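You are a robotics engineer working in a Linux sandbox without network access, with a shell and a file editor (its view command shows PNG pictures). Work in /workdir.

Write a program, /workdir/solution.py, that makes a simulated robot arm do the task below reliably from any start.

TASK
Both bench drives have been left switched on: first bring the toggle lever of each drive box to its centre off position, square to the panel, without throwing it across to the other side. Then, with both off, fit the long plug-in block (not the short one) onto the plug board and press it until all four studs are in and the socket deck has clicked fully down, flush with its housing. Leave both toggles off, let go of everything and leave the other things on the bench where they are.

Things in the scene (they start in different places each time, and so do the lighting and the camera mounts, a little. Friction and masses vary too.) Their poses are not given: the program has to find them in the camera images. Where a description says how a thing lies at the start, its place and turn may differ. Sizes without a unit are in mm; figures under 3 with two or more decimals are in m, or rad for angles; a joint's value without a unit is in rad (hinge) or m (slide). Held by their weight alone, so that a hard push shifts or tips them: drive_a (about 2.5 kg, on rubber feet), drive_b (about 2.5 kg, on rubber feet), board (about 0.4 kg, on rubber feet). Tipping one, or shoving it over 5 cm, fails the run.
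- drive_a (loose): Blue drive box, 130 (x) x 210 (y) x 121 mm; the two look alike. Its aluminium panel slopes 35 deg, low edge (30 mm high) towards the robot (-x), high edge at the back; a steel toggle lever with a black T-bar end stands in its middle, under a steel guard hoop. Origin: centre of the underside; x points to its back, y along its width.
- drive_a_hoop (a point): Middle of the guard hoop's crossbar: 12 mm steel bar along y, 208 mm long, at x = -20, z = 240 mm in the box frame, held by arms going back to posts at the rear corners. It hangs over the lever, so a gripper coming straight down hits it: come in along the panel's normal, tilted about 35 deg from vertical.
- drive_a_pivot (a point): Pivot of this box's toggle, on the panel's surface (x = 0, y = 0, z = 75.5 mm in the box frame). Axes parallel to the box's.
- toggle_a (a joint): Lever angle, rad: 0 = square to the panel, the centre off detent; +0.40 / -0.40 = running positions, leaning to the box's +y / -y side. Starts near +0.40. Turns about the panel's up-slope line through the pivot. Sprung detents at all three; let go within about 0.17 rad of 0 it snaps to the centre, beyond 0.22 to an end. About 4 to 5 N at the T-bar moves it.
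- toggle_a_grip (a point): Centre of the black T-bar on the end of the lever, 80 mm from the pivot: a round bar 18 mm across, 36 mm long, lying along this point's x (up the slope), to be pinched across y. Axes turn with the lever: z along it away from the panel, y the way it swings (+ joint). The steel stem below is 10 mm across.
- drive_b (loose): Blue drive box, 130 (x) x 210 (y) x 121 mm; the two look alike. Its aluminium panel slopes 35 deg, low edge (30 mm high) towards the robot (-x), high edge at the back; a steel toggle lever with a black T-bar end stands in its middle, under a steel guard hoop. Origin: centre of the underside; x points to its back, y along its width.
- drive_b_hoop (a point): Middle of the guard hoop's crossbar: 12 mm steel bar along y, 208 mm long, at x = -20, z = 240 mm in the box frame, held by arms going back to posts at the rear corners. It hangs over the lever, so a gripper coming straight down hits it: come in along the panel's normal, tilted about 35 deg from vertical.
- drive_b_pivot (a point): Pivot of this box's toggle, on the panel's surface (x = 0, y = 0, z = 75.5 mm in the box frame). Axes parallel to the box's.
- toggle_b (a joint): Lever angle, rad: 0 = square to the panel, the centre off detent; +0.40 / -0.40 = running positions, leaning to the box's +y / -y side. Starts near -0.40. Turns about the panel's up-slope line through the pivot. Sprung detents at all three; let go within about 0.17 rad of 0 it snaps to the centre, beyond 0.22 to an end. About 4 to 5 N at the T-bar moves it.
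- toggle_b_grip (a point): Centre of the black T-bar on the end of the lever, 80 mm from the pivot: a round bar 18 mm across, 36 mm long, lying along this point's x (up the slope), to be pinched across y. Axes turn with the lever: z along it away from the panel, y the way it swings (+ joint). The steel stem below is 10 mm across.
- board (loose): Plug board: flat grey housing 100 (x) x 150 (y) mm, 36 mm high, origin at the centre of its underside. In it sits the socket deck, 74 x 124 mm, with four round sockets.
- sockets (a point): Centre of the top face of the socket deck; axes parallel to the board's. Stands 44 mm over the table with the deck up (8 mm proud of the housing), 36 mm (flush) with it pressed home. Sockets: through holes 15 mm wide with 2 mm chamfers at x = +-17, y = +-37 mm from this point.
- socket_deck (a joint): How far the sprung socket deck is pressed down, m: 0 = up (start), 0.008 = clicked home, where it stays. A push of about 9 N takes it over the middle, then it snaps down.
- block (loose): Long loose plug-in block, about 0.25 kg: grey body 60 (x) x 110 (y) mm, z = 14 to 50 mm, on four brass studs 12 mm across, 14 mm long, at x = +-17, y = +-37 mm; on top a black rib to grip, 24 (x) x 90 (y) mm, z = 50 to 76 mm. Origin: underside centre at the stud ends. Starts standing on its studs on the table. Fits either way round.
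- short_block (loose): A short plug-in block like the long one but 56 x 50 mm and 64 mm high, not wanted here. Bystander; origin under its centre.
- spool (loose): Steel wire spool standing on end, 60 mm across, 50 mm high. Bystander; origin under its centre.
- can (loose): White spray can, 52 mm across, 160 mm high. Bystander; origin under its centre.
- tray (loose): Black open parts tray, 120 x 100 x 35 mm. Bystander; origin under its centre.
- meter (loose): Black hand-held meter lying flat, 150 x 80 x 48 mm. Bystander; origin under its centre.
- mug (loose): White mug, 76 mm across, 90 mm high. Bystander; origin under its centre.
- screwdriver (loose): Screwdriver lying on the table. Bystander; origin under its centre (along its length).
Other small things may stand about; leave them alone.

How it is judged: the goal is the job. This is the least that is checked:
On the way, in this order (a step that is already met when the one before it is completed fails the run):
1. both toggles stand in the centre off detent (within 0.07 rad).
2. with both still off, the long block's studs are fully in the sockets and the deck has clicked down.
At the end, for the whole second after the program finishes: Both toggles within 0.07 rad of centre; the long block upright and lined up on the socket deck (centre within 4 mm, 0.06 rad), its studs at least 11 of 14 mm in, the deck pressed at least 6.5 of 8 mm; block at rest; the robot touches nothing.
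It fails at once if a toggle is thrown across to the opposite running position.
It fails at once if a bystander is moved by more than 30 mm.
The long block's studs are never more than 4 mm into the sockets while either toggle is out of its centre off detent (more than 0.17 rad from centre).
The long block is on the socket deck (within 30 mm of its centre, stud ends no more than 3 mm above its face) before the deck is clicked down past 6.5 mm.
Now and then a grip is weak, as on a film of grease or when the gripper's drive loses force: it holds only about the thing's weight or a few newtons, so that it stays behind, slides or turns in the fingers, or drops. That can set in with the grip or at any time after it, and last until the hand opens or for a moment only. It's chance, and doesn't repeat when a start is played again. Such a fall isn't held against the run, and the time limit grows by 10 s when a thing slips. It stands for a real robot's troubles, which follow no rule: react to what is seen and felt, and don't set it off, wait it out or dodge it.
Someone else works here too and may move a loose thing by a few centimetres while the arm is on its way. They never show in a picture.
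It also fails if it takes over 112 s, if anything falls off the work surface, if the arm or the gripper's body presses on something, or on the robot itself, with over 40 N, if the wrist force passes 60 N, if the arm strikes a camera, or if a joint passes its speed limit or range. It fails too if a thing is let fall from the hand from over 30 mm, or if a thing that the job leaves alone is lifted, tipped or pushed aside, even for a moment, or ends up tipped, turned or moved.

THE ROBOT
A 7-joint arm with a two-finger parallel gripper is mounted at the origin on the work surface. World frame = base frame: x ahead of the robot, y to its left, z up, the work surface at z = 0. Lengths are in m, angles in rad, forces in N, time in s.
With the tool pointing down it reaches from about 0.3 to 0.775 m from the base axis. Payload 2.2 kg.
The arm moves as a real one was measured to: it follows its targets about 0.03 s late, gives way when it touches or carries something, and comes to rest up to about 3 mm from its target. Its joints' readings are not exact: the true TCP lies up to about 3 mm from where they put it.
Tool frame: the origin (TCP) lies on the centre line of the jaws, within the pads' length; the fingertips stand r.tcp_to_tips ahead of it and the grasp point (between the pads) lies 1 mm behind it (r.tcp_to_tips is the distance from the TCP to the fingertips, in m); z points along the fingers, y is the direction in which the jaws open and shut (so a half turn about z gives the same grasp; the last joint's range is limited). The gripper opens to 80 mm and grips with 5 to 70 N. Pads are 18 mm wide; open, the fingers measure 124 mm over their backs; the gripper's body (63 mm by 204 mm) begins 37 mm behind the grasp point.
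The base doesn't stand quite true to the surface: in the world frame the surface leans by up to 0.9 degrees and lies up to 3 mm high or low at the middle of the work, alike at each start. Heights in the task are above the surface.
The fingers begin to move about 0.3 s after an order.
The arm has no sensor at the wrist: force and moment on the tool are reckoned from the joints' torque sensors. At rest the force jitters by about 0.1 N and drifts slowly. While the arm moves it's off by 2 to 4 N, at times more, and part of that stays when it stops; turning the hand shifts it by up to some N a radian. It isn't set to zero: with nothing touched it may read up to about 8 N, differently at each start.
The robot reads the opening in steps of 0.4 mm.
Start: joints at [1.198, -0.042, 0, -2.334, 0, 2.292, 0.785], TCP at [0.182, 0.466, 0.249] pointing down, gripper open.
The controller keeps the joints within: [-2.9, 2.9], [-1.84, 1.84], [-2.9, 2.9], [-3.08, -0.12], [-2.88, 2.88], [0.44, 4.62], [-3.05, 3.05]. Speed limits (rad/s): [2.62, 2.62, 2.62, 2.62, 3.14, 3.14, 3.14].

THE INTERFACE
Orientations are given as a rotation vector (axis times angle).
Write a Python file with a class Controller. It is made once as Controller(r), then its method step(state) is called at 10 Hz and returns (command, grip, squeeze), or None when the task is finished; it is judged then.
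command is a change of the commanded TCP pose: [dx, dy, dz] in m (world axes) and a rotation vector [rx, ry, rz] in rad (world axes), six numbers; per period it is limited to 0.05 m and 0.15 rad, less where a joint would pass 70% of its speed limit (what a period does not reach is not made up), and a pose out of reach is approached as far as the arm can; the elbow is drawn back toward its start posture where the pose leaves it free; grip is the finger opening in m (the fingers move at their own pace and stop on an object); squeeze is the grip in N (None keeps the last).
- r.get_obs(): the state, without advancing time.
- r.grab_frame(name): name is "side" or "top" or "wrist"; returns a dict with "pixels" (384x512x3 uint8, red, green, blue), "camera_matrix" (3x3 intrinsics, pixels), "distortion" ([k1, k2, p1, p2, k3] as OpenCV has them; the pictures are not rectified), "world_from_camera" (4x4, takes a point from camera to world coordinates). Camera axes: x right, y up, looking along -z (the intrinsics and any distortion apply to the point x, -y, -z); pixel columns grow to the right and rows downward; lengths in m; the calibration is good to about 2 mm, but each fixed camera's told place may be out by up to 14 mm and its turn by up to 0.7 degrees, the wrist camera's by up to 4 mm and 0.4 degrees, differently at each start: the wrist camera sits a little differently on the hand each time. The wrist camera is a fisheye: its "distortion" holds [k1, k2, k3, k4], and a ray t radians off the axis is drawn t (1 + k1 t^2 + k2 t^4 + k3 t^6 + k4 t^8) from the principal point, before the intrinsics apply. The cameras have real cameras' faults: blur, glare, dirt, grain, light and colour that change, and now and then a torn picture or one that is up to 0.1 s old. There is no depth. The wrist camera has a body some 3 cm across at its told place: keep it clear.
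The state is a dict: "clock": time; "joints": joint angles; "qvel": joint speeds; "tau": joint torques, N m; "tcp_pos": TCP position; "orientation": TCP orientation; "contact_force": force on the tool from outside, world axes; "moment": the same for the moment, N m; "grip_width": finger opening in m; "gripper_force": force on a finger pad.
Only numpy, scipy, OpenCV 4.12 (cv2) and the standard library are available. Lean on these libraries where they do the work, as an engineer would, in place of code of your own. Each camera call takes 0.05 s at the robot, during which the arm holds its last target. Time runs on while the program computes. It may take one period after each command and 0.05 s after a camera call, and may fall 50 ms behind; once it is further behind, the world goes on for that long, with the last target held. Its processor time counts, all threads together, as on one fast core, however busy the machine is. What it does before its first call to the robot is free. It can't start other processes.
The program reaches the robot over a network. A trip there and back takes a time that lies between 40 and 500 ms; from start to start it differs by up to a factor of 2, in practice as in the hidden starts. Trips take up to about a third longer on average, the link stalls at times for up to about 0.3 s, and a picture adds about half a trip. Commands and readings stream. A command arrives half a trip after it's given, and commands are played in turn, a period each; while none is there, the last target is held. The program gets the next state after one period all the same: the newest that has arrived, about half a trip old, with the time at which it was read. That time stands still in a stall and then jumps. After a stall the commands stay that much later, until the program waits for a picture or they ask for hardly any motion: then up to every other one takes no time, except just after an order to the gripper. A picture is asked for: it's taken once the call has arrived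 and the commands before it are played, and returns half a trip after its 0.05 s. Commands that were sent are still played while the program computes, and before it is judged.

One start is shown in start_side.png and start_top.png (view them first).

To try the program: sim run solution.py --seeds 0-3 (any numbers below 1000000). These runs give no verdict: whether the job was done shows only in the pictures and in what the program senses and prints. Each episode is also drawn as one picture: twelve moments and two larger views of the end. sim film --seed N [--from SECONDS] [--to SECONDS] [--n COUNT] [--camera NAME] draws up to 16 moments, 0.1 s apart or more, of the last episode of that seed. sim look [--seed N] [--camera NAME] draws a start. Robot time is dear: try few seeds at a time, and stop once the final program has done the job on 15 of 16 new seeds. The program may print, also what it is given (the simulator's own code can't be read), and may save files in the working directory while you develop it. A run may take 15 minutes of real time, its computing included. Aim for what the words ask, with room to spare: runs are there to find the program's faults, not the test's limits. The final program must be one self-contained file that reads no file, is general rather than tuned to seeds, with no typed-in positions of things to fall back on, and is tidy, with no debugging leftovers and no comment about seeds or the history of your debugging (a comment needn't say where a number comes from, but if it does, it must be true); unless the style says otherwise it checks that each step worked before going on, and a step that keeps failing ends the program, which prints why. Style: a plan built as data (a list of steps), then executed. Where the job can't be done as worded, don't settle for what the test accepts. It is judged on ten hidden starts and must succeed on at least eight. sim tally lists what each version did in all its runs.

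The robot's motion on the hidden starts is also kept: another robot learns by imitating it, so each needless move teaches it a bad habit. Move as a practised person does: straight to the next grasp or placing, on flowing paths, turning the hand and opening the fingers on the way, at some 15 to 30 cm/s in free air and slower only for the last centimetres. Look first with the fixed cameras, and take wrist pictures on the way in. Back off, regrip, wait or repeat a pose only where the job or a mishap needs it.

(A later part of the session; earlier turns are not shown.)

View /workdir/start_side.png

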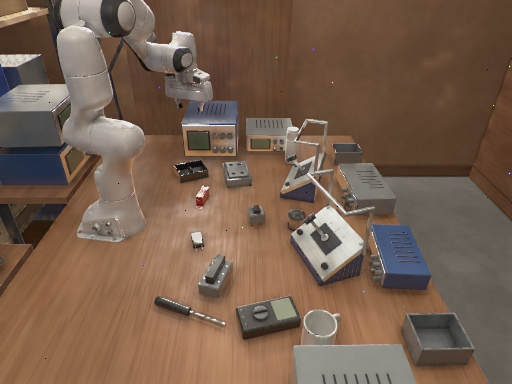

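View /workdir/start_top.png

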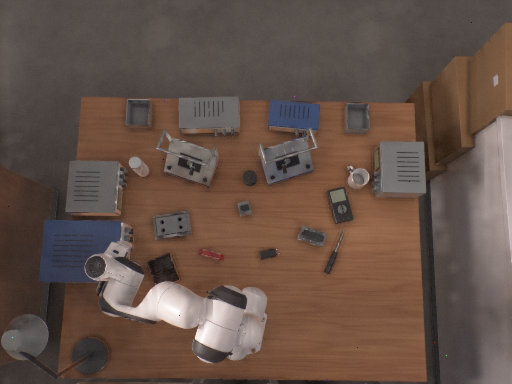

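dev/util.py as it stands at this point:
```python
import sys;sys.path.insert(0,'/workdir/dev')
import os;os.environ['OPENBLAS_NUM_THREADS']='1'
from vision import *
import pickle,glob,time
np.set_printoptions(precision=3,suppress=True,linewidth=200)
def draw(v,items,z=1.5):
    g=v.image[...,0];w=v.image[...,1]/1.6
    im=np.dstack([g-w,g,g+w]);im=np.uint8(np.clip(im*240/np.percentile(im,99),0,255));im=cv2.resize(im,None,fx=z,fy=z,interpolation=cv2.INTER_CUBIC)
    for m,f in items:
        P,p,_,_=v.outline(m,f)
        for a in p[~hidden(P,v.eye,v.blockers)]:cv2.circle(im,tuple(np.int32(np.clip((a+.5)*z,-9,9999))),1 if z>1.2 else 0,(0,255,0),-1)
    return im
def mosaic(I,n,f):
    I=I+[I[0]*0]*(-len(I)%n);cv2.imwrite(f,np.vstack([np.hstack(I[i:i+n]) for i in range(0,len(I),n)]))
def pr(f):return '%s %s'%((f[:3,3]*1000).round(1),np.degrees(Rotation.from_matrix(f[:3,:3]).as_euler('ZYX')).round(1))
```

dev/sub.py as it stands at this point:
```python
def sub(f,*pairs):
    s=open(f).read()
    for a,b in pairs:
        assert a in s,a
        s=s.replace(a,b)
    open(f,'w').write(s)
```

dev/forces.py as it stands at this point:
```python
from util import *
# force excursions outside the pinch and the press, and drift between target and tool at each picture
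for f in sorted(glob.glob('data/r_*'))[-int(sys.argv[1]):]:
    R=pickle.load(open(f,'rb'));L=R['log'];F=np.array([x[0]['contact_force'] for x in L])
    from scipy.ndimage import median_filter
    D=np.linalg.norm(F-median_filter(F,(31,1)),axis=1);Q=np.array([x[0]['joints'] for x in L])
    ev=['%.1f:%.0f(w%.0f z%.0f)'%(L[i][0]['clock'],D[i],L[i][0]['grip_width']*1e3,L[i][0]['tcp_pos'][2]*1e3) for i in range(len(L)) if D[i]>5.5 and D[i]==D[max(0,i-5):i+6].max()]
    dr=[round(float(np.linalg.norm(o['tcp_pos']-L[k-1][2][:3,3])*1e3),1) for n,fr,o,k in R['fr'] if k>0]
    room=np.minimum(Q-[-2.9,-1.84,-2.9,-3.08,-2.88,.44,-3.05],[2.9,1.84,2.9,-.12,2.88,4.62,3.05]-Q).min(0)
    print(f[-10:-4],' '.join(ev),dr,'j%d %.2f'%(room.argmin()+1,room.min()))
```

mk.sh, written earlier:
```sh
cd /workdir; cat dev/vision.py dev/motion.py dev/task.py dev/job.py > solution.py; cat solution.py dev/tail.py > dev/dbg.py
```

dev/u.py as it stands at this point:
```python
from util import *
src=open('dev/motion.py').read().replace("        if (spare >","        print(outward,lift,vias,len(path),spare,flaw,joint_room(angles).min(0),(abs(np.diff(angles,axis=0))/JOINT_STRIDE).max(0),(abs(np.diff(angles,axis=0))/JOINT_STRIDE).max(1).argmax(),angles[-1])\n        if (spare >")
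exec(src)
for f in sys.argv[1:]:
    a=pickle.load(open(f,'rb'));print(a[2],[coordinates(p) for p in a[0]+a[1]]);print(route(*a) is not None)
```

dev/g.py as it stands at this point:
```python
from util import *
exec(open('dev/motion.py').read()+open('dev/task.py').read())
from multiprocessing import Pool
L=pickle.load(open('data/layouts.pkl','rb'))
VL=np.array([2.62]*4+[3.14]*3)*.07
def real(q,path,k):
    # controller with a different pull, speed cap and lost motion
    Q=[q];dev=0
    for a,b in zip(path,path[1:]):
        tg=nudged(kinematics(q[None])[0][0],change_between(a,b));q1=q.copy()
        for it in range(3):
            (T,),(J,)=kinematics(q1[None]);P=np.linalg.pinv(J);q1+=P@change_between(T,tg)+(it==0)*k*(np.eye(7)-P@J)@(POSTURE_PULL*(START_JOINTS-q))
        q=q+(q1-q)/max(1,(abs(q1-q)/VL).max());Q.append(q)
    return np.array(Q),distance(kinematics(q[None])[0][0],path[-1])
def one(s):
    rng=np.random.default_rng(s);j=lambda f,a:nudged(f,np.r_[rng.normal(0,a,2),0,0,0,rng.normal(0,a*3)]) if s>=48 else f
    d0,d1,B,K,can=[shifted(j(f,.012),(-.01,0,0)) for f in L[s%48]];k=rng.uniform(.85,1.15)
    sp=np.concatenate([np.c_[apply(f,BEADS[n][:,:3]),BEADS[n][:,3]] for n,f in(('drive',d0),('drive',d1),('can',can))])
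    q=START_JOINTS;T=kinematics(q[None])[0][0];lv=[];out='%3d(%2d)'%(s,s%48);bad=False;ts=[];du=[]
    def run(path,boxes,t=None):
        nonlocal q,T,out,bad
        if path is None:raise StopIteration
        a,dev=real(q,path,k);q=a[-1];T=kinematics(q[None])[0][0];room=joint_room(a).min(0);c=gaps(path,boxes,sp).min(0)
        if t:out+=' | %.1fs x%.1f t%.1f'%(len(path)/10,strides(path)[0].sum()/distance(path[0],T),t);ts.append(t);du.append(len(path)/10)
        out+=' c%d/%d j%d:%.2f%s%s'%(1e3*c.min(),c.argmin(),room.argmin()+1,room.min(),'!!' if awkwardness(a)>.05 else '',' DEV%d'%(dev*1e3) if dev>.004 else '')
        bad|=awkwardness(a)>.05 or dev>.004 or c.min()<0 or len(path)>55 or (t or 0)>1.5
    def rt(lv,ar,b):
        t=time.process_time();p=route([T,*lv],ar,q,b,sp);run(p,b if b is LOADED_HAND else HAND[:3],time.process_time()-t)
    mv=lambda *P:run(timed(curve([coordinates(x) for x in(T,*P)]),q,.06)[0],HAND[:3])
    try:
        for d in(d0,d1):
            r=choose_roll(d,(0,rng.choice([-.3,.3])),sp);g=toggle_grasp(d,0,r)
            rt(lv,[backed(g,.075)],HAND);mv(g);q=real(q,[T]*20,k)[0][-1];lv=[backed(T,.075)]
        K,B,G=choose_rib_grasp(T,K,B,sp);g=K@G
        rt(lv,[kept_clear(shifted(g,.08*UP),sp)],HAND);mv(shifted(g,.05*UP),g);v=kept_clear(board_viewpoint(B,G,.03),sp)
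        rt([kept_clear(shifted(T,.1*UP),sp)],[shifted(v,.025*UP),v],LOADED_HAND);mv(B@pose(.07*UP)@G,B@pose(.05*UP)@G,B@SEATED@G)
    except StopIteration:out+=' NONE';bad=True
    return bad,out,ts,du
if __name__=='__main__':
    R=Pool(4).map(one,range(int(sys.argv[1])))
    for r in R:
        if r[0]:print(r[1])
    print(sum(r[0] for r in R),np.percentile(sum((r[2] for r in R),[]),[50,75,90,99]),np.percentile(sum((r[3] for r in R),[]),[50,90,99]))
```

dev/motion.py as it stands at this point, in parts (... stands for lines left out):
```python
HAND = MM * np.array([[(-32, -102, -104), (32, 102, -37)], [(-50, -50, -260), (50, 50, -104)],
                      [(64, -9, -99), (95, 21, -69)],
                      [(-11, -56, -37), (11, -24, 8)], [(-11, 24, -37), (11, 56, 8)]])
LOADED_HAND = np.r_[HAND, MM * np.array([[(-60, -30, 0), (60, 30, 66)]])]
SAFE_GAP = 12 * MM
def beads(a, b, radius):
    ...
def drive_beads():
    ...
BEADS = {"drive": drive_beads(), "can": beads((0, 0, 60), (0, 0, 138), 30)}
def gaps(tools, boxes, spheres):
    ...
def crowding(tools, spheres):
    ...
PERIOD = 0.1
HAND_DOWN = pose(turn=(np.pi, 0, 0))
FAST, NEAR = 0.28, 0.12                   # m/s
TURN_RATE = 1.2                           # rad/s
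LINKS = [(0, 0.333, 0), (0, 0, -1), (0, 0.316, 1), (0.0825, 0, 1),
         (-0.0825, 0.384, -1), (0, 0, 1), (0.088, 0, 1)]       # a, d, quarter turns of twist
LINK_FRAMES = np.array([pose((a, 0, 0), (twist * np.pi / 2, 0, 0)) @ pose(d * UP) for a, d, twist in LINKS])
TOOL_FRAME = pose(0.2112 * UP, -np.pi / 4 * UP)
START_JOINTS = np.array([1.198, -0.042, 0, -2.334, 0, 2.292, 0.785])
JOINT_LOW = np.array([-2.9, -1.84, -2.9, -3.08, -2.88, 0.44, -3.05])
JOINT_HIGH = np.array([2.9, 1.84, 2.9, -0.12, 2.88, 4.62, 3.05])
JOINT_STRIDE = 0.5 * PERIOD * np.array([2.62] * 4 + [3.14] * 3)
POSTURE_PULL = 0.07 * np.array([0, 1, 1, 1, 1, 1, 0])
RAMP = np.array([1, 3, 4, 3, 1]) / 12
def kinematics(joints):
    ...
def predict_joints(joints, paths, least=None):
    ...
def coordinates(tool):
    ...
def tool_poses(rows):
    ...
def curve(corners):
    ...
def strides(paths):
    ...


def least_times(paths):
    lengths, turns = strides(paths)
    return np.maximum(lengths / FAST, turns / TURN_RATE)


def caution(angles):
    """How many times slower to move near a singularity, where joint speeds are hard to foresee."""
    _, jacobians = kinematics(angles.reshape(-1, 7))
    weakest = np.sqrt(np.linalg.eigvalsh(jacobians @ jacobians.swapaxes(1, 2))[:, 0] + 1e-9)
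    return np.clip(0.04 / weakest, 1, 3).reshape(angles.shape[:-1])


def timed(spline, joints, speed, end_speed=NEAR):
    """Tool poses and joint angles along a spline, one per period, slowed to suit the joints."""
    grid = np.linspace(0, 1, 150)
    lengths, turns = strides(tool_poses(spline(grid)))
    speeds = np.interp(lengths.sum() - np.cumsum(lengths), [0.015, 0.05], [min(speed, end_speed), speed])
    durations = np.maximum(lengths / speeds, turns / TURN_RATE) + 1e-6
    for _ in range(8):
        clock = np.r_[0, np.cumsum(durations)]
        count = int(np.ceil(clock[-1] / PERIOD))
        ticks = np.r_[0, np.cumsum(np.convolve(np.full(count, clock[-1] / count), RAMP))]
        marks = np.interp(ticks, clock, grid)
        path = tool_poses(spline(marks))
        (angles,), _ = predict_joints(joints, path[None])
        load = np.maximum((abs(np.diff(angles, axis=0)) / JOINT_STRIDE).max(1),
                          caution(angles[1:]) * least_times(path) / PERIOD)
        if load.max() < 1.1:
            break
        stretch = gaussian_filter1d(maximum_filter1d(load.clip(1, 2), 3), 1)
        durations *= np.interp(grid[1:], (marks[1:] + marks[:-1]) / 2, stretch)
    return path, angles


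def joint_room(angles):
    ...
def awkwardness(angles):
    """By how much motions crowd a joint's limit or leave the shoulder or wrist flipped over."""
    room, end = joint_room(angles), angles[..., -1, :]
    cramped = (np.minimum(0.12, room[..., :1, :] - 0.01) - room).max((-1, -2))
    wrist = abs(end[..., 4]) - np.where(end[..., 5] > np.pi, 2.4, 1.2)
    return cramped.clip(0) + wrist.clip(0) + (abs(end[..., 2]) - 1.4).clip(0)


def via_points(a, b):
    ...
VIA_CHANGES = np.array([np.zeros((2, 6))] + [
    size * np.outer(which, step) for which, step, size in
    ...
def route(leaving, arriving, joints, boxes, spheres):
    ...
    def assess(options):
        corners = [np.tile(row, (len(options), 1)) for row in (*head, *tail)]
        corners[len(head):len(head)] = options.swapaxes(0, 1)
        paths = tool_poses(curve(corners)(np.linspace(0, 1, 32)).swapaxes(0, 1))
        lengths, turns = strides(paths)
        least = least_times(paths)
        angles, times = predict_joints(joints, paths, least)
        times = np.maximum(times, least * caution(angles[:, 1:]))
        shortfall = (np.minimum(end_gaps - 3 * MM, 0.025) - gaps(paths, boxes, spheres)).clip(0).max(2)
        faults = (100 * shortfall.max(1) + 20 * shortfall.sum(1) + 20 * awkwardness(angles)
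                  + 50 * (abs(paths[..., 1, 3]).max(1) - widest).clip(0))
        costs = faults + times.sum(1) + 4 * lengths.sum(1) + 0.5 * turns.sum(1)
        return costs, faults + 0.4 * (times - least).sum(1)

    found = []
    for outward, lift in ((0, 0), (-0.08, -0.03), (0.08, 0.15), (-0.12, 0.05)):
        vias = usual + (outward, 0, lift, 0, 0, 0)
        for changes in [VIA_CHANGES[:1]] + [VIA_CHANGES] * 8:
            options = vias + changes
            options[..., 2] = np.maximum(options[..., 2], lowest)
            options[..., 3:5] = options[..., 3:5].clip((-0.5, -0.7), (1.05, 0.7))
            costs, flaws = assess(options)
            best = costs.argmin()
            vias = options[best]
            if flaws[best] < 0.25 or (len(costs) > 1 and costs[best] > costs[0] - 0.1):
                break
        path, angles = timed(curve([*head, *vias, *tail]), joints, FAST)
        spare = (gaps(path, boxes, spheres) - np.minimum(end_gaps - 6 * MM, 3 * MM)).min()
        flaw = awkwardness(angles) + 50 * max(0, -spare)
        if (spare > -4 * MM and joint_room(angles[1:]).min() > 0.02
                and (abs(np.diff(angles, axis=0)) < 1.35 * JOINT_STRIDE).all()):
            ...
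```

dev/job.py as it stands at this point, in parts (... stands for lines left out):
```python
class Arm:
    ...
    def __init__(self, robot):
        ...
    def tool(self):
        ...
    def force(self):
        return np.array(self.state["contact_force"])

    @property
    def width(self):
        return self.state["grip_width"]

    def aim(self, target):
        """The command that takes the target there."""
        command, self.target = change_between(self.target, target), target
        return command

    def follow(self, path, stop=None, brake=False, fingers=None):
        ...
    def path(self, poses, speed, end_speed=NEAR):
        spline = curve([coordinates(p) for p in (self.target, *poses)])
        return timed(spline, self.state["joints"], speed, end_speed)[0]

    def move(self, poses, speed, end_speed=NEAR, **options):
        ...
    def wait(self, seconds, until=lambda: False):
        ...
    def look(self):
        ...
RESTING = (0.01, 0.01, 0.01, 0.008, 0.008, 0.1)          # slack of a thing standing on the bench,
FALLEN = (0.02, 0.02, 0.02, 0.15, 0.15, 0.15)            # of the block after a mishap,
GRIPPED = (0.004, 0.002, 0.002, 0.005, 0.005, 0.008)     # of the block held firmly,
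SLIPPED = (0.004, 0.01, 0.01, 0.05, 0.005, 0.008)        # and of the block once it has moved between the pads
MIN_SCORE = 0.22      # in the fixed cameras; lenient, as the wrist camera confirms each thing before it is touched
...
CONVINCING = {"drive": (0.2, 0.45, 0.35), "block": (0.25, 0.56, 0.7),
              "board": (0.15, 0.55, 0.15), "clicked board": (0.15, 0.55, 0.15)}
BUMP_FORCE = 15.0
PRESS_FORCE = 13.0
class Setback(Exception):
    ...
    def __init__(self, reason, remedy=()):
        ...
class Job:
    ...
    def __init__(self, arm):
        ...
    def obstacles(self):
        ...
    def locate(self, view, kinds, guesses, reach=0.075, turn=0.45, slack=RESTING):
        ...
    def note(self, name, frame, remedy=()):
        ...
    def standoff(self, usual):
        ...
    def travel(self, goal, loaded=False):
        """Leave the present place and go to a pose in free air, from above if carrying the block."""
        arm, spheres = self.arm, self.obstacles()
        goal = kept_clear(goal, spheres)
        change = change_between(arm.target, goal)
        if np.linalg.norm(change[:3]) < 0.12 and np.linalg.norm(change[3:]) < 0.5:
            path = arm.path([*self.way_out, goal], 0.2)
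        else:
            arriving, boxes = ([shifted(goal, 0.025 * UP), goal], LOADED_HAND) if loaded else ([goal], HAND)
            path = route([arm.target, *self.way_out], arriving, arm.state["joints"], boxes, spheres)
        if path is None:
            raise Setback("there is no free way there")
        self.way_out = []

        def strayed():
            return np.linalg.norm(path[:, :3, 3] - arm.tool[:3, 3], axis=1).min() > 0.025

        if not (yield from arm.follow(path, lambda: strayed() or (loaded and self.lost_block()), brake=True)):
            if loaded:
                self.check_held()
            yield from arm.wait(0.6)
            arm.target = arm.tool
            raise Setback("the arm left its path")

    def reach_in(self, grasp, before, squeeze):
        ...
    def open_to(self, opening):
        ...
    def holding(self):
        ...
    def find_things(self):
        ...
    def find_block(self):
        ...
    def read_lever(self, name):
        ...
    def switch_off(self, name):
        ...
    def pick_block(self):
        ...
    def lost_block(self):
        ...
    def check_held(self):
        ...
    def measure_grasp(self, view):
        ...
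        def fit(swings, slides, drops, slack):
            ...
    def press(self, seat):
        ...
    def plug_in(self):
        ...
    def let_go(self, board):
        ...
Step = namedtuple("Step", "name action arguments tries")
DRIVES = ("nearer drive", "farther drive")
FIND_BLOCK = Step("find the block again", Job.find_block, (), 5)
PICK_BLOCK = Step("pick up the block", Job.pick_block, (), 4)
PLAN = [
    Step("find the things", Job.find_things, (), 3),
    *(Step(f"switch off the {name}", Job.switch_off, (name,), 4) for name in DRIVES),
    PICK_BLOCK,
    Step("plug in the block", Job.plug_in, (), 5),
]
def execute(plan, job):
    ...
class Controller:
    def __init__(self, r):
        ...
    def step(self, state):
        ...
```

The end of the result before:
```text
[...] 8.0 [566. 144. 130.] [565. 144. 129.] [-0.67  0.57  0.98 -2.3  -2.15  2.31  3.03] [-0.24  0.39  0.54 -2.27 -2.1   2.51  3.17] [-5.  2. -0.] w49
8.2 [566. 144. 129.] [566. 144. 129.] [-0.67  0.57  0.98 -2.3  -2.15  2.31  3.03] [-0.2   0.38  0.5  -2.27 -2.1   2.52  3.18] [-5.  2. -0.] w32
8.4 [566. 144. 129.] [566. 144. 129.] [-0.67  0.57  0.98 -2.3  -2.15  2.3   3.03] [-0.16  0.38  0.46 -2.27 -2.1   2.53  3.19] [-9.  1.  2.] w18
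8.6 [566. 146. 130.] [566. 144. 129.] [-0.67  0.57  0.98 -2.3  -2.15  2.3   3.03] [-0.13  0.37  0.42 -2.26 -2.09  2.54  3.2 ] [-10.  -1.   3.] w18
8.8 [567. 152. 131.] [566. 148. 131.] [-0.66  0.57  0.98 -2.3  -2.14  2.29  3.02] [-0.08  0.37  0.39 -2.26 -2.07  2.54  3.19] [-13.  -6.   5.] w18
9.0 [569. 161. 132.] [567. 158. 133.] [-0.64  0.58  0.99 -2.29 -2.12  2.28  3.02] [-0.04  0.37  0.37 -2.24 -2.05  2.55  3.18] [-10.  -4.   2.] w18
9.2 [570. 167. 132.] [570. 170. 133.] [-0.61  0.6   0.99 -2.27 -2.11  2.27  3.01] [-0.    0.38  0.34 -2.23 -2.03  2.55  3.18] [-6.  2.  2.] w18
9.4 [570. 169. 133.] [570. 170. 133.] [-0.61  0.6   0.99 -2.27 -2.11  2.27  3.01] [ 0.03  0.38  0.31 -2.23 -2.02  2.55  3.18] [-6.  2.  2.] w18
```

```bash
cd /workdir && cat > dev/v.py <<'E'
from util import *
exec(open('dev/motion.py').read())
np.set_printoptions(precision=2)
for f in sorted(glob.glob('data/r_*')):
    R=pickle.load(open(f,'rb'));L=R['log'];Q=np.array([x[0]['joints'] for x in L]);w=np.linalg.svd(kinematics(Q)[1],compute_uv=False)[:,-1]
    P=[(k,o) for n,fr,o,k in R['fr']][2:];o=f[-10:-4]
    for (a,oa),(b,ob) in list(zip(P,P[1:]))[0:5:2]:
        path=[kinematics(oa['joints'][None])[0][0]]
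        for x in L[a:b]:path.append(nudged(path[-1],x[1][0]))
        if b==a:continue
        A=predict_joints(oa['joints'],np.array(path)[None])[0][0];pw=np.linalg.svd(kinematics(A)[1],compute_uv=False)[:,-1]
        o+=' | n%d w%.3f/%.3f err%.2f q2 %.2f'%(b-a,pw.min(),w[a:b+3].min(),abs(A[-1]-ob['joints']).max(),A[pw.argmin(),1])
    print(o)
E
python3 dev/v.py
```

```text
963657 | n28 w0.032/0.032 err0.05 q2 0.09 | n28 w0.105/0.106 err0.01 q2 0.50 | n9 w0.081/0.082 err0.01 q2 0.52
411737 | n32 w0.020/0.020 err0.01 q2 -0.06 | n24 w0.123/0.124 err0.00 q2 0.37 | n34 w0.047/0.049 err0.00 q2 0.16
411916 | n25 w0.005/0.003 err0.04 q2 0.01 | n26 w0.082/0.083 err0.02 q2 0.18 | n28 w0.011/0.021 err0.02 q2 -0.00
412233 | n30 w0.022/0.022 err0.06 q2 0.07 | n25 w0.105/0.097 err0.01 q2 0.46 | n26 w0.044/0.047 err0.01 q2 0.13
412283 | n25 w0.037/0.038 err0.02 q2 -0.10 | n26 w0.122/0.122 err0.00 q2 0.40 | n26 w0.048/0.051 err0.00 q2 0.14
631476 | n27 w0.048/0.047 err0.02 q2 -0.13 | n27 w0.084/0.085 err0.01 q2 0.06 | n32 w0.016/0.030 err0.40 q2 -0.28
634459 | n25 w0.034/0.033 err0.02 q2 -0.09 | n24 w0.112/0.109 err0.01 q2 0.36 | n30 w0.038/0.040 err0.01 q2 0.13
635151 | n26 w0.011/0.017 err0.03 q2 -0.02 | n21 w0.064/0.060 err0.00 q2 0.78 | n34 w0.033/0.033 err0.01 q2 0.13
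635422 | n29 w0.045/0.045 err0.01 q2 -0.13 | n25 w0.022/0.037 err0.46 q2 -0.13 | n51 w0.006/0.006 err0.01 q2 -0.04
700993 | n34 w0.033/0.034 err0.04 q2 0.10 | n29 w0.124/0.124 err0.01 q2 0.47 | n19 w0.071/0.074 err0.01 q2 0.21
704231 | n25 w0.024/0.019 err0.03 q2 -0.07 | n30 w0.132/0.133 err0.00 q2 0.44 | n25 w0.047/0.048 err0.00 q2 0.13
488059 | n33 w0.017/0.017 err0.01 q2 -0.05 | n26 w0.096/0.096 err0.00 q2 0.63 | n40 w0.021/0.016 err0.07 q2 -0.09
488118 | n34 w0.016/0.014 err0.01 q2 -0.05 | n24 w0.124/0.125 err0.01 q2 0.37 | n24 w0.055/0.057 err0.00 q2 0.16
492576 | n29 w0.056/0.056 err0.00 q2 -0.16 | n27 w0.103/0.106 err0.01 q2 0.31 | n50 w0.001/0.001 err0.10 q2 0.00
492925 | n28 w0.051/0.052 err0.00 q2 -0.13 | n24 w0.107/0.108 err0.00 q2 0.43 | n34 w0.036/0.037 err0.01 q2 0.14
661127 | n33 w0.017/0.017 err0.01 q2 -0.05 | n26 w0.095/0.095 err0.00 q2 0.63 | n40 w0.021/0.017 err0.07 q2 -0.09
665906 | n30 w0.025/0.025 err0.02 q2 0.08 | n22 w0.120/0.120 err0.00 q2 0.41 | n24 w0.063/0.065 err0.01 q2 0.19
666167 | n33 w0.022/0.022 err0.00 q2 0.07 | n24 w0.093/0.094 err0.02 q2 0.49 | n24 w0.013/0.012 err0.04 q2 0.04
666181 | n32 w0.019/0.019 err0.01 q2 -0.05 | n22 w0.112/0.113 err0.01 q2 0.44 | n31 w0.039/0.039 err0.04 q2 0.11
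729591 | n33 w0.017/0.018 err0.05 q2 0.05 | n23 w0.111/0.109 err0.02 q2 0.47 | n31 w0.077/0.080 err0.01 q2 0.24
734628 | n37 w0.007/0.008 err0.07 q2 -0.02 | n24 w0.085/0.085 err0.00 q2 0.67 | n24 w0.019/0.021 err0.02 q2 0.03
742133 | n30 w0.026/0.026 err0.01 q2 0.08 | n22 w0.122/0.123 err0.01 q2 0.39 | n32 w0.033/0.032 err0.01 q2 0.08
759482 | n37 w0.009/0.009 err0.01 q2 -0.03 | n20 w0.097/0.097 err0.00 q2 0.46 | n25 w0.070/0.072 err0.00 q2 0.23
142859 | n26 w0.004/0.006 err0.01 q2 -0.00 | n24 w0.134/0.135 err0.00 q2 0.42 | n19 w0.055/0.057 err0.01 q2 0.16
217718 | n31 w0.017/0.018 err0.08 q2 0.05 | n26 w0.104/0.103 err0.02 q2 0.51 | n30 w0.067/0.071 err0.00 q2 0.19
307299 | n34 w0.017/0.018 err0.07 q2 0.05 | n23 w0.098/0.099 err0.01 q2 0.26 | n25 w0.025/0.027 err0.02 q2 0.07
384793 | n30 w0.025/0.026 err0.02 q2 0.08 | n22 w0.120/0.120 err0.00 q2 0.41 | n20 w0.074/0.080 err0.01 q2 0.23
385450 | n33 w0.017/0.018 err0.05 q2 0.05 | n23 w0.111/0.108 err0.02 q2 0.47 | n30 w0.085/0.089 err0.01 q2 0.40
879970 | n30 w0.025/0.025 err0.02 q2 0.08 | n22 w0.120/0.121 err0.01 q2 0.41 | n20 w0.074/0.077 err0.01 q2 0.23
404020 | n32 w0.017/0.018 err0.01 q2 -0.05 | n17 w0.115/0.113 err0.01 q2 0.32 | n29 w0.042/0.044 err0.00 q2 0.12
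705041 | n36 w0.011/0.011 err0.03 q2 0.03 | n24 w0.111/0.112 err0.01 q2 0.52 | n25 w0.045/0.045 err0.01 q2 0.11
705223 | n44 w0.003/0.004 err3.18 q2 -0.01
```

```bash
cd /workdir && python3 - <<'E'
import sys;sys.path.insert(0,'dev');from sub import sub
sub('dev/g.py',
("        a,dev=real(q,path,k);","        a,dev=real(q+rng.normal(0,.004,7)*bool(t),path,k);W.append(np.linalg.svd(kinematics(a)[1],compute_uv=False)[:,-1].min());out+=' w%.3f'%W[-1];bad|=W[-1]<.008;dev-=.01*bool(t);"),
("T=kinematics(q[None])[0][0];room","q=predict_joints(q,path[None,[-1]*3])[0][0,-1];T=kinematics(q[None])[0][0];room"),
("ts=[];du=[]","ts=[];du=[];W=[]"),("return bad,out,ts,du","return bad,out,ts,du,W"),
("    print(sum(r[0]","    W=np.array([r[4] for r in R if len(r[4])==8]);print(np.percentile(W,[0,5,25,50],axis=0));print(np.mean([r[2] for r in R if len(r[4])==8],0),np.mean([r[3] for r in R if len(r[4])==8],0))\n    print(sum(r[0]"))
E
time python3 dev/g.py 192 | cut -c1-260 | tail -12
```

```text
167(23) w0.003 | 2.8s x1.0 t0.0 c91/0 j4:0.42 DEV47 w0.121 c22/2 j4:0.47 w0.118 | 2.5s x1.1 t0.0 c22/2 j4:0.48 w0.148 c22/2 j4:0.55 w0.041 | 2.9s x1.1 t0.0 c22/2 j4:0.41 w0.212 c28/0 j4:0.61 w0.194 | 2.2s x1.2 t0.0 c36/0 j4:0.56 w0.201 c30/0 j4:0.69
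174(30) w0.007 | 4.1s x1.0 t0.1 c91/0 j7:-0.33!! DEV17 w0.120 c22/2 j7:-0.37!! NONE
175(31) w0.004 | 4.1s x1.0 t0.1 c90/0 j7:-0.39!! w0.115 c22/2 j7:-0.40!! NONE
184(40) w0.005 | 4.2s x1.0 t0.1 c89/0 j4:0.38 w0.156 c22/2 j4:0.43 w0.125 | 2.4s x1.1 t0.1 c22/2 j4:0.28 w0.096 c22/2 j6:0.67 w0.001 | 4.8s x1.1 t0.2 c22/2 j4:0.15!! w0.041 c83/2 j4:0.46 w0.088 | 3.0s x1.2 t0.0 c66/2 j4:0.33 w0.148 c84/0 j4:0.40
189(45) w0.007 | 3.5s x1.0 t0.1 c91/0 j4:0.45 w0.085 c22/2 j6:0.74 w0.065 | 2.5s x1.1 t0.1 c22/2 j4:0.38 w0.155 c22/2 j4:0.60 w0.087 | 1.6s x1.3 t0.0 c22/2 j4:0.56 w0.210 c24/0 j4:0.88 w0.202 | 2.4s x1.3 t0.0 c24/0 j4:0.67 w0.207 c38/2 j4:0.69
190(46) w0.009 | 3.2s x1.0 t0.0 c69/2 j4:0.44 w0.182 c0/0 j4:0.62 w0.137 | 3.1s x1.1 t0.0 c0/0 j4:0.61 w0.136 c22/2 j4:0.66 w0.054 | 2.5s x1.1 t0.0 c22/2 j4:0.45 w0.227 c106/2 j4:0.58 w0.189 | 2.7s x1.3 t0.0 c116/2 j4:0.34 w0.180 c125/0 j4:0.33
[[0.002 0.036 0.011 0.062 0.001 0.041 0.031 0.122]
 [0.004 0.065 0.058 0.076 0.02  0.107 0.11  0.143]
 [0.009 0.106 0.101 0.106 0.034 0.189 0.153 0.17 ]
 [0.017 0.124 0.111 0.122 0.048 0.206 0.177 0.188]]
[0.055 0.102 0.066 0.057] [3.216 2.61  2.658 2.726]
56 [0.045 0.087 0.145 0.391] [2.8   3.5   4.257]

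real	0m37.927s
user	2m15.381s
sys	0m3.841s
```

```bash
cd /workdir && python3 dev/g.py 192 | grep -cE 'NONE|!!'; python3 - <<'E'
import sys;sys.path.insert(0,'dev');from sub import sub
sub('dev/motion.py',
('''def caution(angles):
    """How many times slower to move near a singularity, where joint speeds are hard to foresee."""
    _, jacobians = kinematics(angles.reshape(-1, 7))
    weakest = np.sqrt(np.linalg.eigvalsh(jacobians @ jacobians.swapaxes(1, 2))[:, 0] + 1e-9)
    return np.clip(0.04 / weakest, 1, 3).reshape(angles.shape[:-1])
''','''def dexterity(angles):
    """The Jacobian's least singular value, as a share of what is ample.

    It falls to 0 at a singularity, near which the joints' motion can't be foreseen.
    """
    _, jacobians = kinematics(angles.reshape(-1, 7))
    weakest = np.sqrt(np.linalg.eigvalsh(jacobians @ jacobians.swapaxes(1, 2))[:, 0] + 1e-9)
    return np.minimum(weakest / 0.04, 1).reshape(angles.shape[:-1])
'''),
("caution(angles[1:]) * least_times(path) / PERIOD)","least_times(path) / dexterity(angles[1:]).clip(0.33) / PERIOD)"),
("""        times = np.maximum(times, least * caution(angles[:, 1:]))
""","""        freedom = dexterity(angles)
        times = np.maximum(times, least / freedom[:, 1:].clip(0.33))
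"""),
("""                  + 50 * (abs(paths""","""                  + 5 * (0.7 * freedom[:, [0, -1]].min(1) - freedom.min(1)).clip(0)
                  + 50 * (abs(paths"""),
("""        flaw = awkwardness(angles) + 50 * max(0, -spare)
        if (spare > -4 * MM and joint_room(angles[1:]).min() > 0.02
""","""        freedom, room = dexterity(angles), joint_room(angles)
        flaw = awkwardness(angles) + 50 * max(0, -spare) + max(0, 0.4 * freedom[[0, -1]].min() - freedom.min())
        if (spare > -4 * MM and (room > np.minimum(0.02, room[0] - 0.08)).all()
"""))
sub('dev/job.py',
('''    def aim(self''','''    @property
    def joints(self):
        """The joint angles once the commands still on their way have been played."""
        tool = self.tool
        path = [nudged(tool, share * change_between(tool, self.target)) for share in (0, 0.5, 1)]
        return predict_joints(self.state["joints"], np.array([path]), np.zeros((1, 2)))[0][0, -1]

    def aim(self'''),
('timed(spline, self.state["joints"]','timed(spline, self.joints'),
('arriving, arm.state["joints"]','arriving, arm.joints'))
E
python3 dev/g.py 192 | cut -c1-300
```

```text
14
 84(36) w0.026 | 2.9s x1.0 t0.0 c91/0 j4:0.28 DEV20 w0.138 c22/2 j6:0.43 w0.092 | 2.9s x1.4 t0.6 c22/2 j4:0.19 w0.114 c22/2 j4:0.74 w0.057 | 2.4s x1.1 t0.0 c22/2 j4:0.46 w0.205 c47/0 j4:0.67 w0.141 | 2.6s x1.3 t0.5 c25/0 j4:0.12 w0.148 c18/0 j4:0.33
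 91(43) w0.027 | 3.2s x1.0 t0.0 c91/0 j4:0.52 w0.097 c22/2 j4:0.84 w0.102 | 2.4s x1.1 t0.0 c22/2 j4:0.21 w0.114 c22/2 j4:0.21 w0.034 | 2.2s x1.2 t0.1 c22/2 j4:0.13 w0.161 c102/2 j4:0.36 w0.164 | 2.9s x1.1 t0.0 c28/0 j4:0.32 w0.198 c-1/0 j4:0.90
100( 4) w0.046 | 2.7s x1.0 t0.1 c91/0 j4:0.22 w0.123 c22/2 j4:0.58 w0.109 | 2.5s x1.1 t0.0 c22/2 j4:0.53 w0.106 c22/2 j4:0.73 w0.057 | 3.6s x1.1 t0.1 c-4/0 j4:0.50 w0.150 c0/0 j2:1.08 w0.150 | 3.0s x1.1 t0.1 c0/0 j4:0.60 w0.170 c9/0 j4:0.69
190(46) w0.044 | 2.0s x1.0 t0.1 c69/2 j4:0.54 w0.179 c0/0 j4:0.61 w0.137 | 3.1s x1.1 t0.0 c0/0 j4:0.60 w0.136 c22/2 j4:0.66 w0.054 | 2.5s x1.1 t0.0 c22/2 j4:0.45 w0.227 c106/2 j4:0.58 w0.189 | 2.7s x1.3 t0.0 c116/2 j4:0.34 w0.180 c125/0 j4:0.33
[[0.022 0.036 0.05  0.064 0.022 0.033 0.031 0.122]
 [0.029 0.074 0.072 0.085 0.026 0.111 0.113 0.145]
 [0.039 0.111 0.102 0.106 0.036 0.19  0.156 0.171]
 [0.045 0.123 0.115 0.121 0.049 0.206 0.179 0.189]]
[0.103 0.094 0.082 0.067] [2.559 2.566 2.61  2.724]
4 [0.083 0.1   0.167 0.391] [2.6 3.1 3.5]
```

```bash
cd /workdir && sed -e 's/rng.normal(0,a\*3)/rng.normal(0,a*9)/' -e 's/j(f,.012)/j(f,.015)/' -e "s/or c.min()<0 /or c.min()<-.03 /" dev/g.py > dev/g3.py; python3 dev/g3.py 720 | sed 's/ w0\.[0-9]* c/ c/g' | cut -c1-300
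```

```text
 66(18) w0.094 | 2.6s x1.0 t0.1 c91/0 j7:0.17 c22/2 j7:0.09!! w0.033 | 3.4s x1.1 t0.3 c22/2 j7:0.05 c22/2 j4:0.59 w0.062 | 1.9s x1.1 t0.0 c22/2 j4:0.48 c52/1 j4:0.68 w0.173 | 2.7s x1.2 t0.1 c28/0 j4:0.56 c25/0 j4:0.66
 85(37) w0.070 | 2.9s x1.0 t0.1 c91/0 j7:0.11 c22/2 j7:0.04!! w0.025 | 3.1s x1.3 t0.4 c22/2 j7:0.02 c22/2 j4:0.60 w0.035 | 2.8s x1.1 t0.2 c22/2 j4:0.24 c78/0 j4:0.84 w0.200 | 3.7s x1.1 t0.1 c31/2 j4:0.55 c11/0 j4:0.92
114(18) w0.098 | 2.6s x1.0 t0.1 c91/0 j7:0.13 c22/2 j7:0.07!! w0.054 | 2.8s x1.2 t0.3 c22/2 j7:0.05 c22/2 j4:0.70 w0.068 | 1.7s x1.1 t0.0 c22/2 j4:0.50 c56/1 j4:0.65 w0.182 | 2.6s x1.2 t0.1 c25/0 j4:0.49 c28/0 j4:0.59
155(11) w0.097 | 2.7s x1.0 t0.1 c24/0 j7:0.22 c21/0 j7:0.14 NONE
279(39) w0.028 | 3.5s x1.0 t0.1 c88/0 j4:0.51 c22/2 j7:0.36 w0.030 | 3.7s x1.6 t1.7 c22/2 j7:0.16 c22/2 j4:0.41 w0.053 | 3.1s x1.1 t0.2 c22/2 j4:0.12 c95/2 j7:0.49 w0.181 | 2.2s x1.3 t0.1 c41/0 j4:0.26 c51/0 j4:0.42
291( 3) w0.063 | 2.4s x1.0 t0.1 c91/0 j4:0.14 c22/2 j4:0.40 w0.111 | 2.5s x1.1 t0.0 c22/2 j4:0.42 c22/2 j4:0.61 w0.045 | 2.5s x1.3 t0.1 c22/2 j7:0.23 c46/0 j7:-0.00!! w0.158 | 3.6s x1.3 t0.0 c41/5 j7:0.00 c15/0 j4:0.63
301(13) w0.125 | 2.7s x1.0 t0.1 c33/0 j7:0.17 c22/2 j7:0.12 NONE
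324(36) w0.023 | 2.9s x1.0 t0.0 c89/0 j4:0.28 DEV4 c22/2 j6:0.52 w0.114 | 3.0s x1.1 t0.2 c21/0 j4:0.23 c22/2 j6:0.58 w0.037 | 3.3s x1.1 t0.1 c22/2 j4:0.47 c67/0 j4:0.56 w0.141 | 2.5s x1.2 t0.2 c18/0 j4:0.16 c18/0 j4:0.37
331(43) w0.030 | 2.6s x1.0 t0.0 c91/0 j4:0.54 c22/2 j4:1.01 w0.115 | 2.4s x1.1 t0.0 c22/2 j4:0.29 c22/2 j4:0.28 w0.045 | 2.4s x1.2 t0.1 c22/2 j4:0.17 c148/2 j4:0.22!! w0.036 | 3.6s x1.1 t0.0 c62/0 j4:0.19 c11/0 j4:0.70
421(37) w0.069 | 2.9s x1.0 t0.2 c61/0 j7:0.15 c22/2 j7:0.06!! w0.029 | 2.8s x1.2 t0.6 c22/2 j7:0.03 c22/2 j4:0.74 w0.059 | 2.8s x1.1 t0.2 c22/2 j4:0.37 c68/0 j7:0.39 w0.184 | 2.4s x1.2 t0.1 c29/0 j7:0.42 c27/0 j4:0.71
477(45) w0.067 | 2.7s x1.0 t0.1 c91/0 j7:0.11 c22/2 j7:0.00!! w0.049 | 3.4s x1.1 t0.5 c22/2 j7:-0.01 c22/2 j4:0.59 w0.074 | 1.9s x1.2 t0.0 c22/2 j4:0.55 c29/2 j4:0.84 w0.197 | 2.3s x1.3 t0.0 c30/2 j4:0.80 c24/2 j4:0.85
539(11) w0.110 | 2.6s x1.0 t0.1 c25/0 j7:0.22 c13/0 j7:0.16 NONE
618(42) w0.049 | 2.3s x1.0 t0.1 c74/0 j4:0.56 c22/2 j4:0.58 w0.100 | 2.5s x1.1 t0.1 c22/2 j4:0.51 c22/2 j6:0.82 w0.064 | 2.9s x1.1 t0.2 c22/2 j7:0.16 c15/0 j7:0.03!! w0.184 | 2.0s x1.2 t0.2 c16/0 j7:0.04 c95/0 j7:-0.03!!
639(15) w0.100 | 2.7s x1.0 t0.1 c48/0 j7:0.15 c22/2 j7:0.08!! w0.041 | 3.3s x1.1 t0.3 c22/2 j7:0.05 c22/2 j4:0.42 w0.035 | 1.7s x1.2 t0.0 c22/2 j4:0.32 c23/0 j4:0.62 w0.166 | 3.1s x1.1 t0.0 c23/0 j4:0.27 c60/0 j4:0.49
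666(42) w0.051 | 2.3s x1.0 t0.1 c90/0 j4:0.56 c22/2 j4:0.59 w0.117 | 2.3s x1.1 t0.1 c22/2 j4:0.48 c22/2 j4:0.61 w0.056 | 2.8s x1.1 t0.1 c19/2 j7:0.25 c24/0 j7:0.14 w0.188 | 2.0s x1.3 t0.9 c24/0 j7:0.03!! c11/0 j7:0.01
669(45) w0.028 | 2.4s x1.0 t0.1 c91/0 j4:0.30 DEV25 c22/2 j6:0.61 w0.092 | 2.6s x1.1 t0.1 c21/0 j4:0.30 c22/2 j4:0.65 w0.088 | 1.6s x1.2 t0.0 c22/2 j4:0.58 c55/0 j4:0.83 w0.204 | 2.3s x1.3 t0.0 c55/0 j4:0.73 c20/2 j4:0.74
715(43) w0.035 | 2.5s x1.0 t0.1 c91/0 j4:0.54 c22/2 j4:0.75 w0.100 | 2.3s x1.1 t0.0 c22/2 j4:0.20 c22/2 j4:0.19 w0.033 | 2.3s x1.1 t0.1 c22/2 j4:0.13 c121/2 j4:0.15!! w0.033 | 3.3s x1.2 t0.1 c52/5 j4:0.14 c14/0 j4:0.61
[[0.018 0.023 0.025 0.059 0.02  0.032 0.024 0.076]
 [0.029 0.084 0.062 0.079 0.028 0.114 0.122 0.142]
 [0.039 0.111 0.098 0.103 0.037 0.188 0.157 0.174]
 [0.046 0.131 0.112 0.12  0.046 0.205 0.179 0.189]]
[0.092 0.102 0.077 0.063] [2.592 2.593 2.592 2.723]
17 [0.083 0.096 0.159 0.366] [2.6 3.1 3.6]
```

```bash
cd /workdir && python3 - <<'E'
import sys;sys.path.insert(0,'dev');from sub import sub
sub('dev/motion.py',
("    return cramped.clip(0) + wrist.clip(0) + (abs(end[..., 2]) - 1.4).clip(0)",
 "    return cramped.clip(0) + wrist.clip(0) + (abs(end[..., [2, 6]]) - (1.4, 2.7)).clip(0).sum(-1)"))
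sub('dev/job.py',
("""        if path is None:
            raise Setback("there is no free way there")
        self.way_out = []
""","""        retreat, self.way_out = self.way_out or [backed(arm.target, 0.04)], []
        if path is None:
            yield from arm.move([*retreat[:-1], kept_clear(retreat[-1], spheres)], 0.15)
            yield from arm.wait(0.6)
            raise Setback("there is no free way there")
"""))
E
python3 dev/g3.py 720 | sed 's/ w0\.[0-9]* c/ c/g' | cut -c1-300; sh mk.sh; sim run dev/dbg.py --seeds 300,302,37,18| grep -vE ' drive 0|nearer'; python3 dev/forces.py 4; python3 dev/v.py | tail -4
```

```text
324(36) w0.023 | 2.9s x1.0 t0.0 c89/0 j4:0.28 DEV4 c22/2 j6:0.52 w0.114 | 3.0s x1.1 t0.2 c21/0 j4:0.23 c22/2 j6:0.58 w0.037 | 3.3s x1.1 t0.1 c22/2 j4:0.47 c67/0 j4:0.56 w0.141 | 2.5s x1.2 t0.2 c18/0 j4:0.16 c18/0 j4:0.37
331(43) w0.030 | 2.6s x1.0 t0.0 c91/0 j4:0.54 c22/2 j4:1.01 w0.115 | 2.4s x1.1 t0.0 c22/2 j4:0.29 c22/2 j4:0.28 w0.045 | 2.4s x1.2 t0.1 c22/2 j4:0.17 c148/2 j4:0.22!! w0.036 | 3.6s x1.1 t0.0 c62/0 j4:0.19 c11/0 j4:0.70
402(18) w0.047 | 3.0s x1.0 t0.1 c91/0 j4:0.58 c22/2 j7:0.56 w0.092 | 3.0s x1.1 t0.1 c22/2 j7:0.05!! c22/2 j6:0.77 w0.068 | 1.8s x1.1 t0.0 c22/2 j4:0.51 c64/1 j4:0.65 w0.183 | 2.6s x1.2 t0.1 c30/0 j4:0.50 c38/0 j4:0.59
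426(42) w0.040 | 2.7s x1.0 t0.1 c91/0 j4:0.26 c22/2 j4:0.60 w0.105 | 2.4s x1.1 t0.0 c22/2 j4:0.60 c22/2 j4:0.69 w0.074 | 2.8s x1.1 t0.1 c22/2 j7:0.42 c11/0 j7:0.34 w0.190 | 2.1s x1.2 t1.3 c12/0 j7:0.21!! c52/0 j7:0.25!!
522(42) w0.030 | 2.5s x1.0 t0.1 c76/0 j4:0.50 c22/2 j4:0.67 w0.103 | 2.7s x1.1 t0.1 c22/2 j4:0.57 c22/2 j6:0.75 w0.074 | 3.6s x1.1 t0.1 c21/0 j7:0.48 c12/0 j7:0.35 w0.143 | 2.1s x1.2 t0.8 c12/0 j7:0.17!! c102/0 j7:0.25!!
539(11) w0.079 | 2.7s x1.0 t0.1 c25/0 j7:0.40 c13/0 j7:0.30 w0.008 | 3.3s x1.2 t2.1 c14/0 j4:0.20 c22/2 j4:0.27 w0.040 | 2.6s x1.1 t0.1 c22/2 j4:0.30 c27/2 j4:0.59 w0.186 | 2.8s x1.2 t0.0 c25/0 j4:0.38 c41/0 j4:0.49
547(19) w0.049 | 3.2s x1.0 t0.1 c78/0 j7:0.54 c22/2 j7:0.30!! w0.041 | 2.5s x1.4 t0.3 c18/0 j7:0.18 c22/2 j4:0.70 w0.022 | 2.6s x1.1 t0.0 c22/2 j4:0.36 c143/2 j4:0.43 w0.180 | 2.8s x1.3 t0.2 c24/0 j4:0.43 c34/0 j4:0.64
642(18) w0.080 | 2.6s x1.0 t0.1 c91/0 j7:0.34 c22/2 j7:0.27!! w0.040 | 2.8s x1.1 t0.4 c22/2 j7:0.21 c22/2 j4:0.64 w0.059 | 2.0s x1.1 t0.0 c22/2 j4:0.48 c52/0 j4:0.70 w0.193 | 2.7s x1.2 t0.0 c24/5 j4:0.49 c41/0 j4:0.56
666(42) w0.051 | 2.3s x1.0 t0.1 c90/0 j4:0.56 c22/2 j4:0.59 w0.117 | 2.3s x1.1 t0.1 c22/2 j4:0.48 c22/2 j4:0.61 w0.059 | 3.2s x1.1 t0.1 c22/2 j7:0.52 c24/0 j7:0.37 w0.152 | 2.0s x1.3 t1.3 c24/0 j7:0.10!! c11/0 j7:0.06!!
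669(45) w0.028 | 2.4s x1.0 t0.1 c91/0 j4:0.30 DEV25 c22/2 j6:0.61 w0.092 | 2.6s x1.1 t0.2 c21/0 j4:0.30 c22/2 j4:0.65 w0.088 | 1.6s x1.2 t0.0 c22/2 j4:0.58 c55/0 j4:0.83 w0.204 | 2.3s x1.3 t0.0 c55/0 j4:0.73 c20/2 j4:0.74
715(43) w0.035 | 2.5s x1.0 t0.1 c91/0 j4:0.54 c22/2 j4:0.75 w0.100 | 2.3s x1.1 t0.0 c22/2 j4:0.20 c22/2 j4:0.19 w0.033 | 2.3s x1.1 t0.1 c22/2 j4:0.13 c121/2 j4:0.15!! w0.033 | 3.3s x1.2 t0.1 c52/5 j4:0.14 c14/0 j4:0.61
[[0.018 0.023 0.008 0.059 0.02  0.032 0.024 0.076]
 [0.029 0.084 0.073 0.08  0.027 0.115 0.122 0.142]
 [0.039 0.111 0.099 0.103 0.037 0.189 0.156 0.174]
 [0.045 0.131 0.112 0.12  0.046 0.205 0.179 0.189]]
[0.096 0.102 0.079 0.067] [2.596 2.583 2.597 2.722]
11 [0.086 0.099 0.164 0.37 ] [2.6 3.1 3.6]
seed 300: ran (29.22 s, 1.83 s of it while the program computed)
  peaks (forces smoothed over 0.04 s; joint_speed as a share of its limit): {'wrist_N': 21.38, 'joint_speed': 0.52}; upsets: ['block was moved 15 mm at 16.1 s']
  printed:
    rec 1799223353962
         lever 0.70 -0.364
         lever 0.66 0.060
         lever 0.45 0.436
         lever 0.68 0.036
    17.1 #7 block 0.84 [ 284.8 -307.5    5.1] [-84.   -0.2  -0.2]
    21.8 #8 block 0.68 [393.2 117.1  70.2] [-4.5  0.2 -0. ]
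    21.8 #8 block 0.67 [393.  117.1  69.9] [-4.6  0.2  0.1]
    21.8 #8 board 0.79 [403.7 166.4  -0.4] [-3.9  0.  -0. ]
         press short 0.6 entryF [1.1 0.6 1.2] lat@24 [-0.  -0.2] lat@10 [-0.  -0.3] grasp [-2.8 -1.8 63.7] [  90.    0. -180.]
    27.4 #9 block 0.75 [404.4 166.2  22.7] [-4.   0.2 -0.2]
    Done: both drives are off and the block is pressed home.
seed 302: ran (33.99 s, 2.27 s of it while the program computed)
  peaks (forces smoothed over 0.04 s; joint_speed as a share of its limit): {'wrist_N': 25.62, 'joint_speed': 0.54}; upsets: ['block was moved 35 mm at 11.7 s']
  printed:
    rec 1799223353592
         lever 0.60 -0.388
         lever 0.67 0.048
         lever 0.74 0.424
         lever 0.60 0.012
    19.7 #7 block 0.81 [ 403.2 -209.5    3. ] [-13.1  -0.2  -0.2]
    24.6 #8 block 0.72 [394.3 186.8  63.3] [-11.1   0.3   0.2]
    24.6 #8 board 0.65 [408.4 230.5  -0.7] [-11.9   0.   -0.1]
         press short -3.0 entryF [1.8 0.9 1.4] lat@24 [0.2 0.2] lat@10 [-0.5 -0.3] grasp [-0.1  1.9 65.4] [  90.1   -0.  -179.9]
    31.6 #9 block 0.73 [409.  230.6  21.8] [-12.2   0.2  -0.1]
    Done: both drives are off and the block is pressed home.
seed 37: ran (33.52 s, 2.09 s of it while the program computed)
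  peaks (forces smoothed over 0.04 s; joint_speed as a share of its limit): {'wrist_N': 13.91, 'joint_speed': 0.53}
  printed:
    rec 1799223357139
         lever 0.77 -0.376
         lever 0.58 0.024
         lever 0.64 0.412
         lever 0.55 0.036
    20.3 #7 block 0.78 [407.  273.1  -5.8] [-163.5   -0.     0. ]
    25.3 #8 block 0.61 [ 481.6 -144.7   72.3] [-170.8   -0.4    0.3]
    25.3 #8 block 0.62 [ 481.7 -145.8   71.5] [-170.7   -0.4    2. ]
    25.3 #8 board 0.75 [ 489.8 -182.     1.7] [-169.2   -0.1    0.1]
         press short -1.3 entryF [1.1 1.2 1. ] lat@24 [ 0.2 -0.1] lat@10 [-0.2  0.1] grasp [-0.2  0.5 61.4] [  90.1    0.1 -180. ]
    31.3 #9 block 0.63 [ 490.7 -181.6   20.9] [-169.1   -0.1    0.2]
    Done: both drives are off and the block is pressed home.
seed 18: ran (31.3 s, 1.55 s of it while the program computed)
  peaks (forces smoothed over 0.04 s; joint_speed as a share of its limit): {'wrist_N': 21.13, 'joint_speed': 0.55}; upsets: ['block was moved 35 mm at 11.9 s']
  printed:
    rec 1799223359868
         lever 0.71 0.412
         lever 0.65 0.012
         lever 0.70 -0.412
         lever 0.63 0.000
    17.9 #7 block 0.75 [ 502.9 -153.5    4.2] [-121.2   -0.1   -0.1]
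    23.0 #8 block 0.66 [408.2 240.4  69.5] [-6.7  0.2 -0. ]
    23.0 #8 block 0.69 [408.2 240.6  69.6] [-6.8  0.2  0.1]
    23.0 #8 board 0.74 [415.4 285.1   1.2] [-7.1  0.1 -0.1]
         press short 0.8 entryF [2.2 0.8 1.2] lat@24 [0.4 0. ] lat@10 [-0.1 -0.2] grasp [-1.9 -0.5 61.8] [  90.     0.  -179.9]
    29.2 #9 block 0.69 [416.6 285.3  24.3] [-7.   0.  -0.2]
    Done: both drives are off and the block is pressed home.
seed 18 drawn, picture: /workdir/pics/film_56_18.png
seed 37 drawn, picture: /workdir/pics/film_56_37.png
seed 300 drawn, picture: /workdir/pics/film_56_300.png
seed 302 drawn, picture: /workdir/pics/film_56_302.png
4 run
353592 8.9:10(w18 z133) 15.8:11(w18 z138) 30.5:20(w24 z83) [0.7, 0.7, 1.1, 0.9, 0.4, 1.4, 2.1] j4 0.23
353962 7.4:10(w18 z135) 13.6:12(w18 z139) 26.2:22(w24 z86) [0.9, 0.9, 1.1, 1.3, 1.2, 1.8, 1.8] j4 0.17
357139 8.6:9(w18 z133) 15.6:13(w18 z137) 22.7:10(w40 z58) 29.6:16(w24 z84) [0.6, 1.1, 1.1, 1.3, 1.0, 2.2, 2.4] j4 0.22
359868 8.1:10(w18 z135) 15.1:10(w18 z139) 21.1:6(w24 z78) 28.0:21(w24 z86) [1.0, 0.3, 0.4, 1.2, 0.2, 1.4, 2.0] j4 0.43
353592 | n26 w0.044/0.044 err0.02 q2 -0.13 | n24 w0.110/0.111 err0.01 q2 0.52 | n25 w0.045/0.047 err0.01 q2 0.11
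353962 | n25 w0.059/0.058 err0.03 q2 -0.17 | n21 w0.078/0.078 err0.01 q2 0.55 | n23 w0.040/0.042 err0.01 q2 0.11
357139 | n28 w0.051/0.050 err0.00 q2 -0.13 | n24 w0.106/0.108 err0.00 q2 0.43 | n35 w0.033/0.034 err0.01 q2 0.13
359868 | n28 w0.042/0.042 err0.01 q2 0.13 | n25 w0.126/0.126 err0.01 q2 0.59 | n16 w0.067/0.063 err0.02 q2 0.19
```

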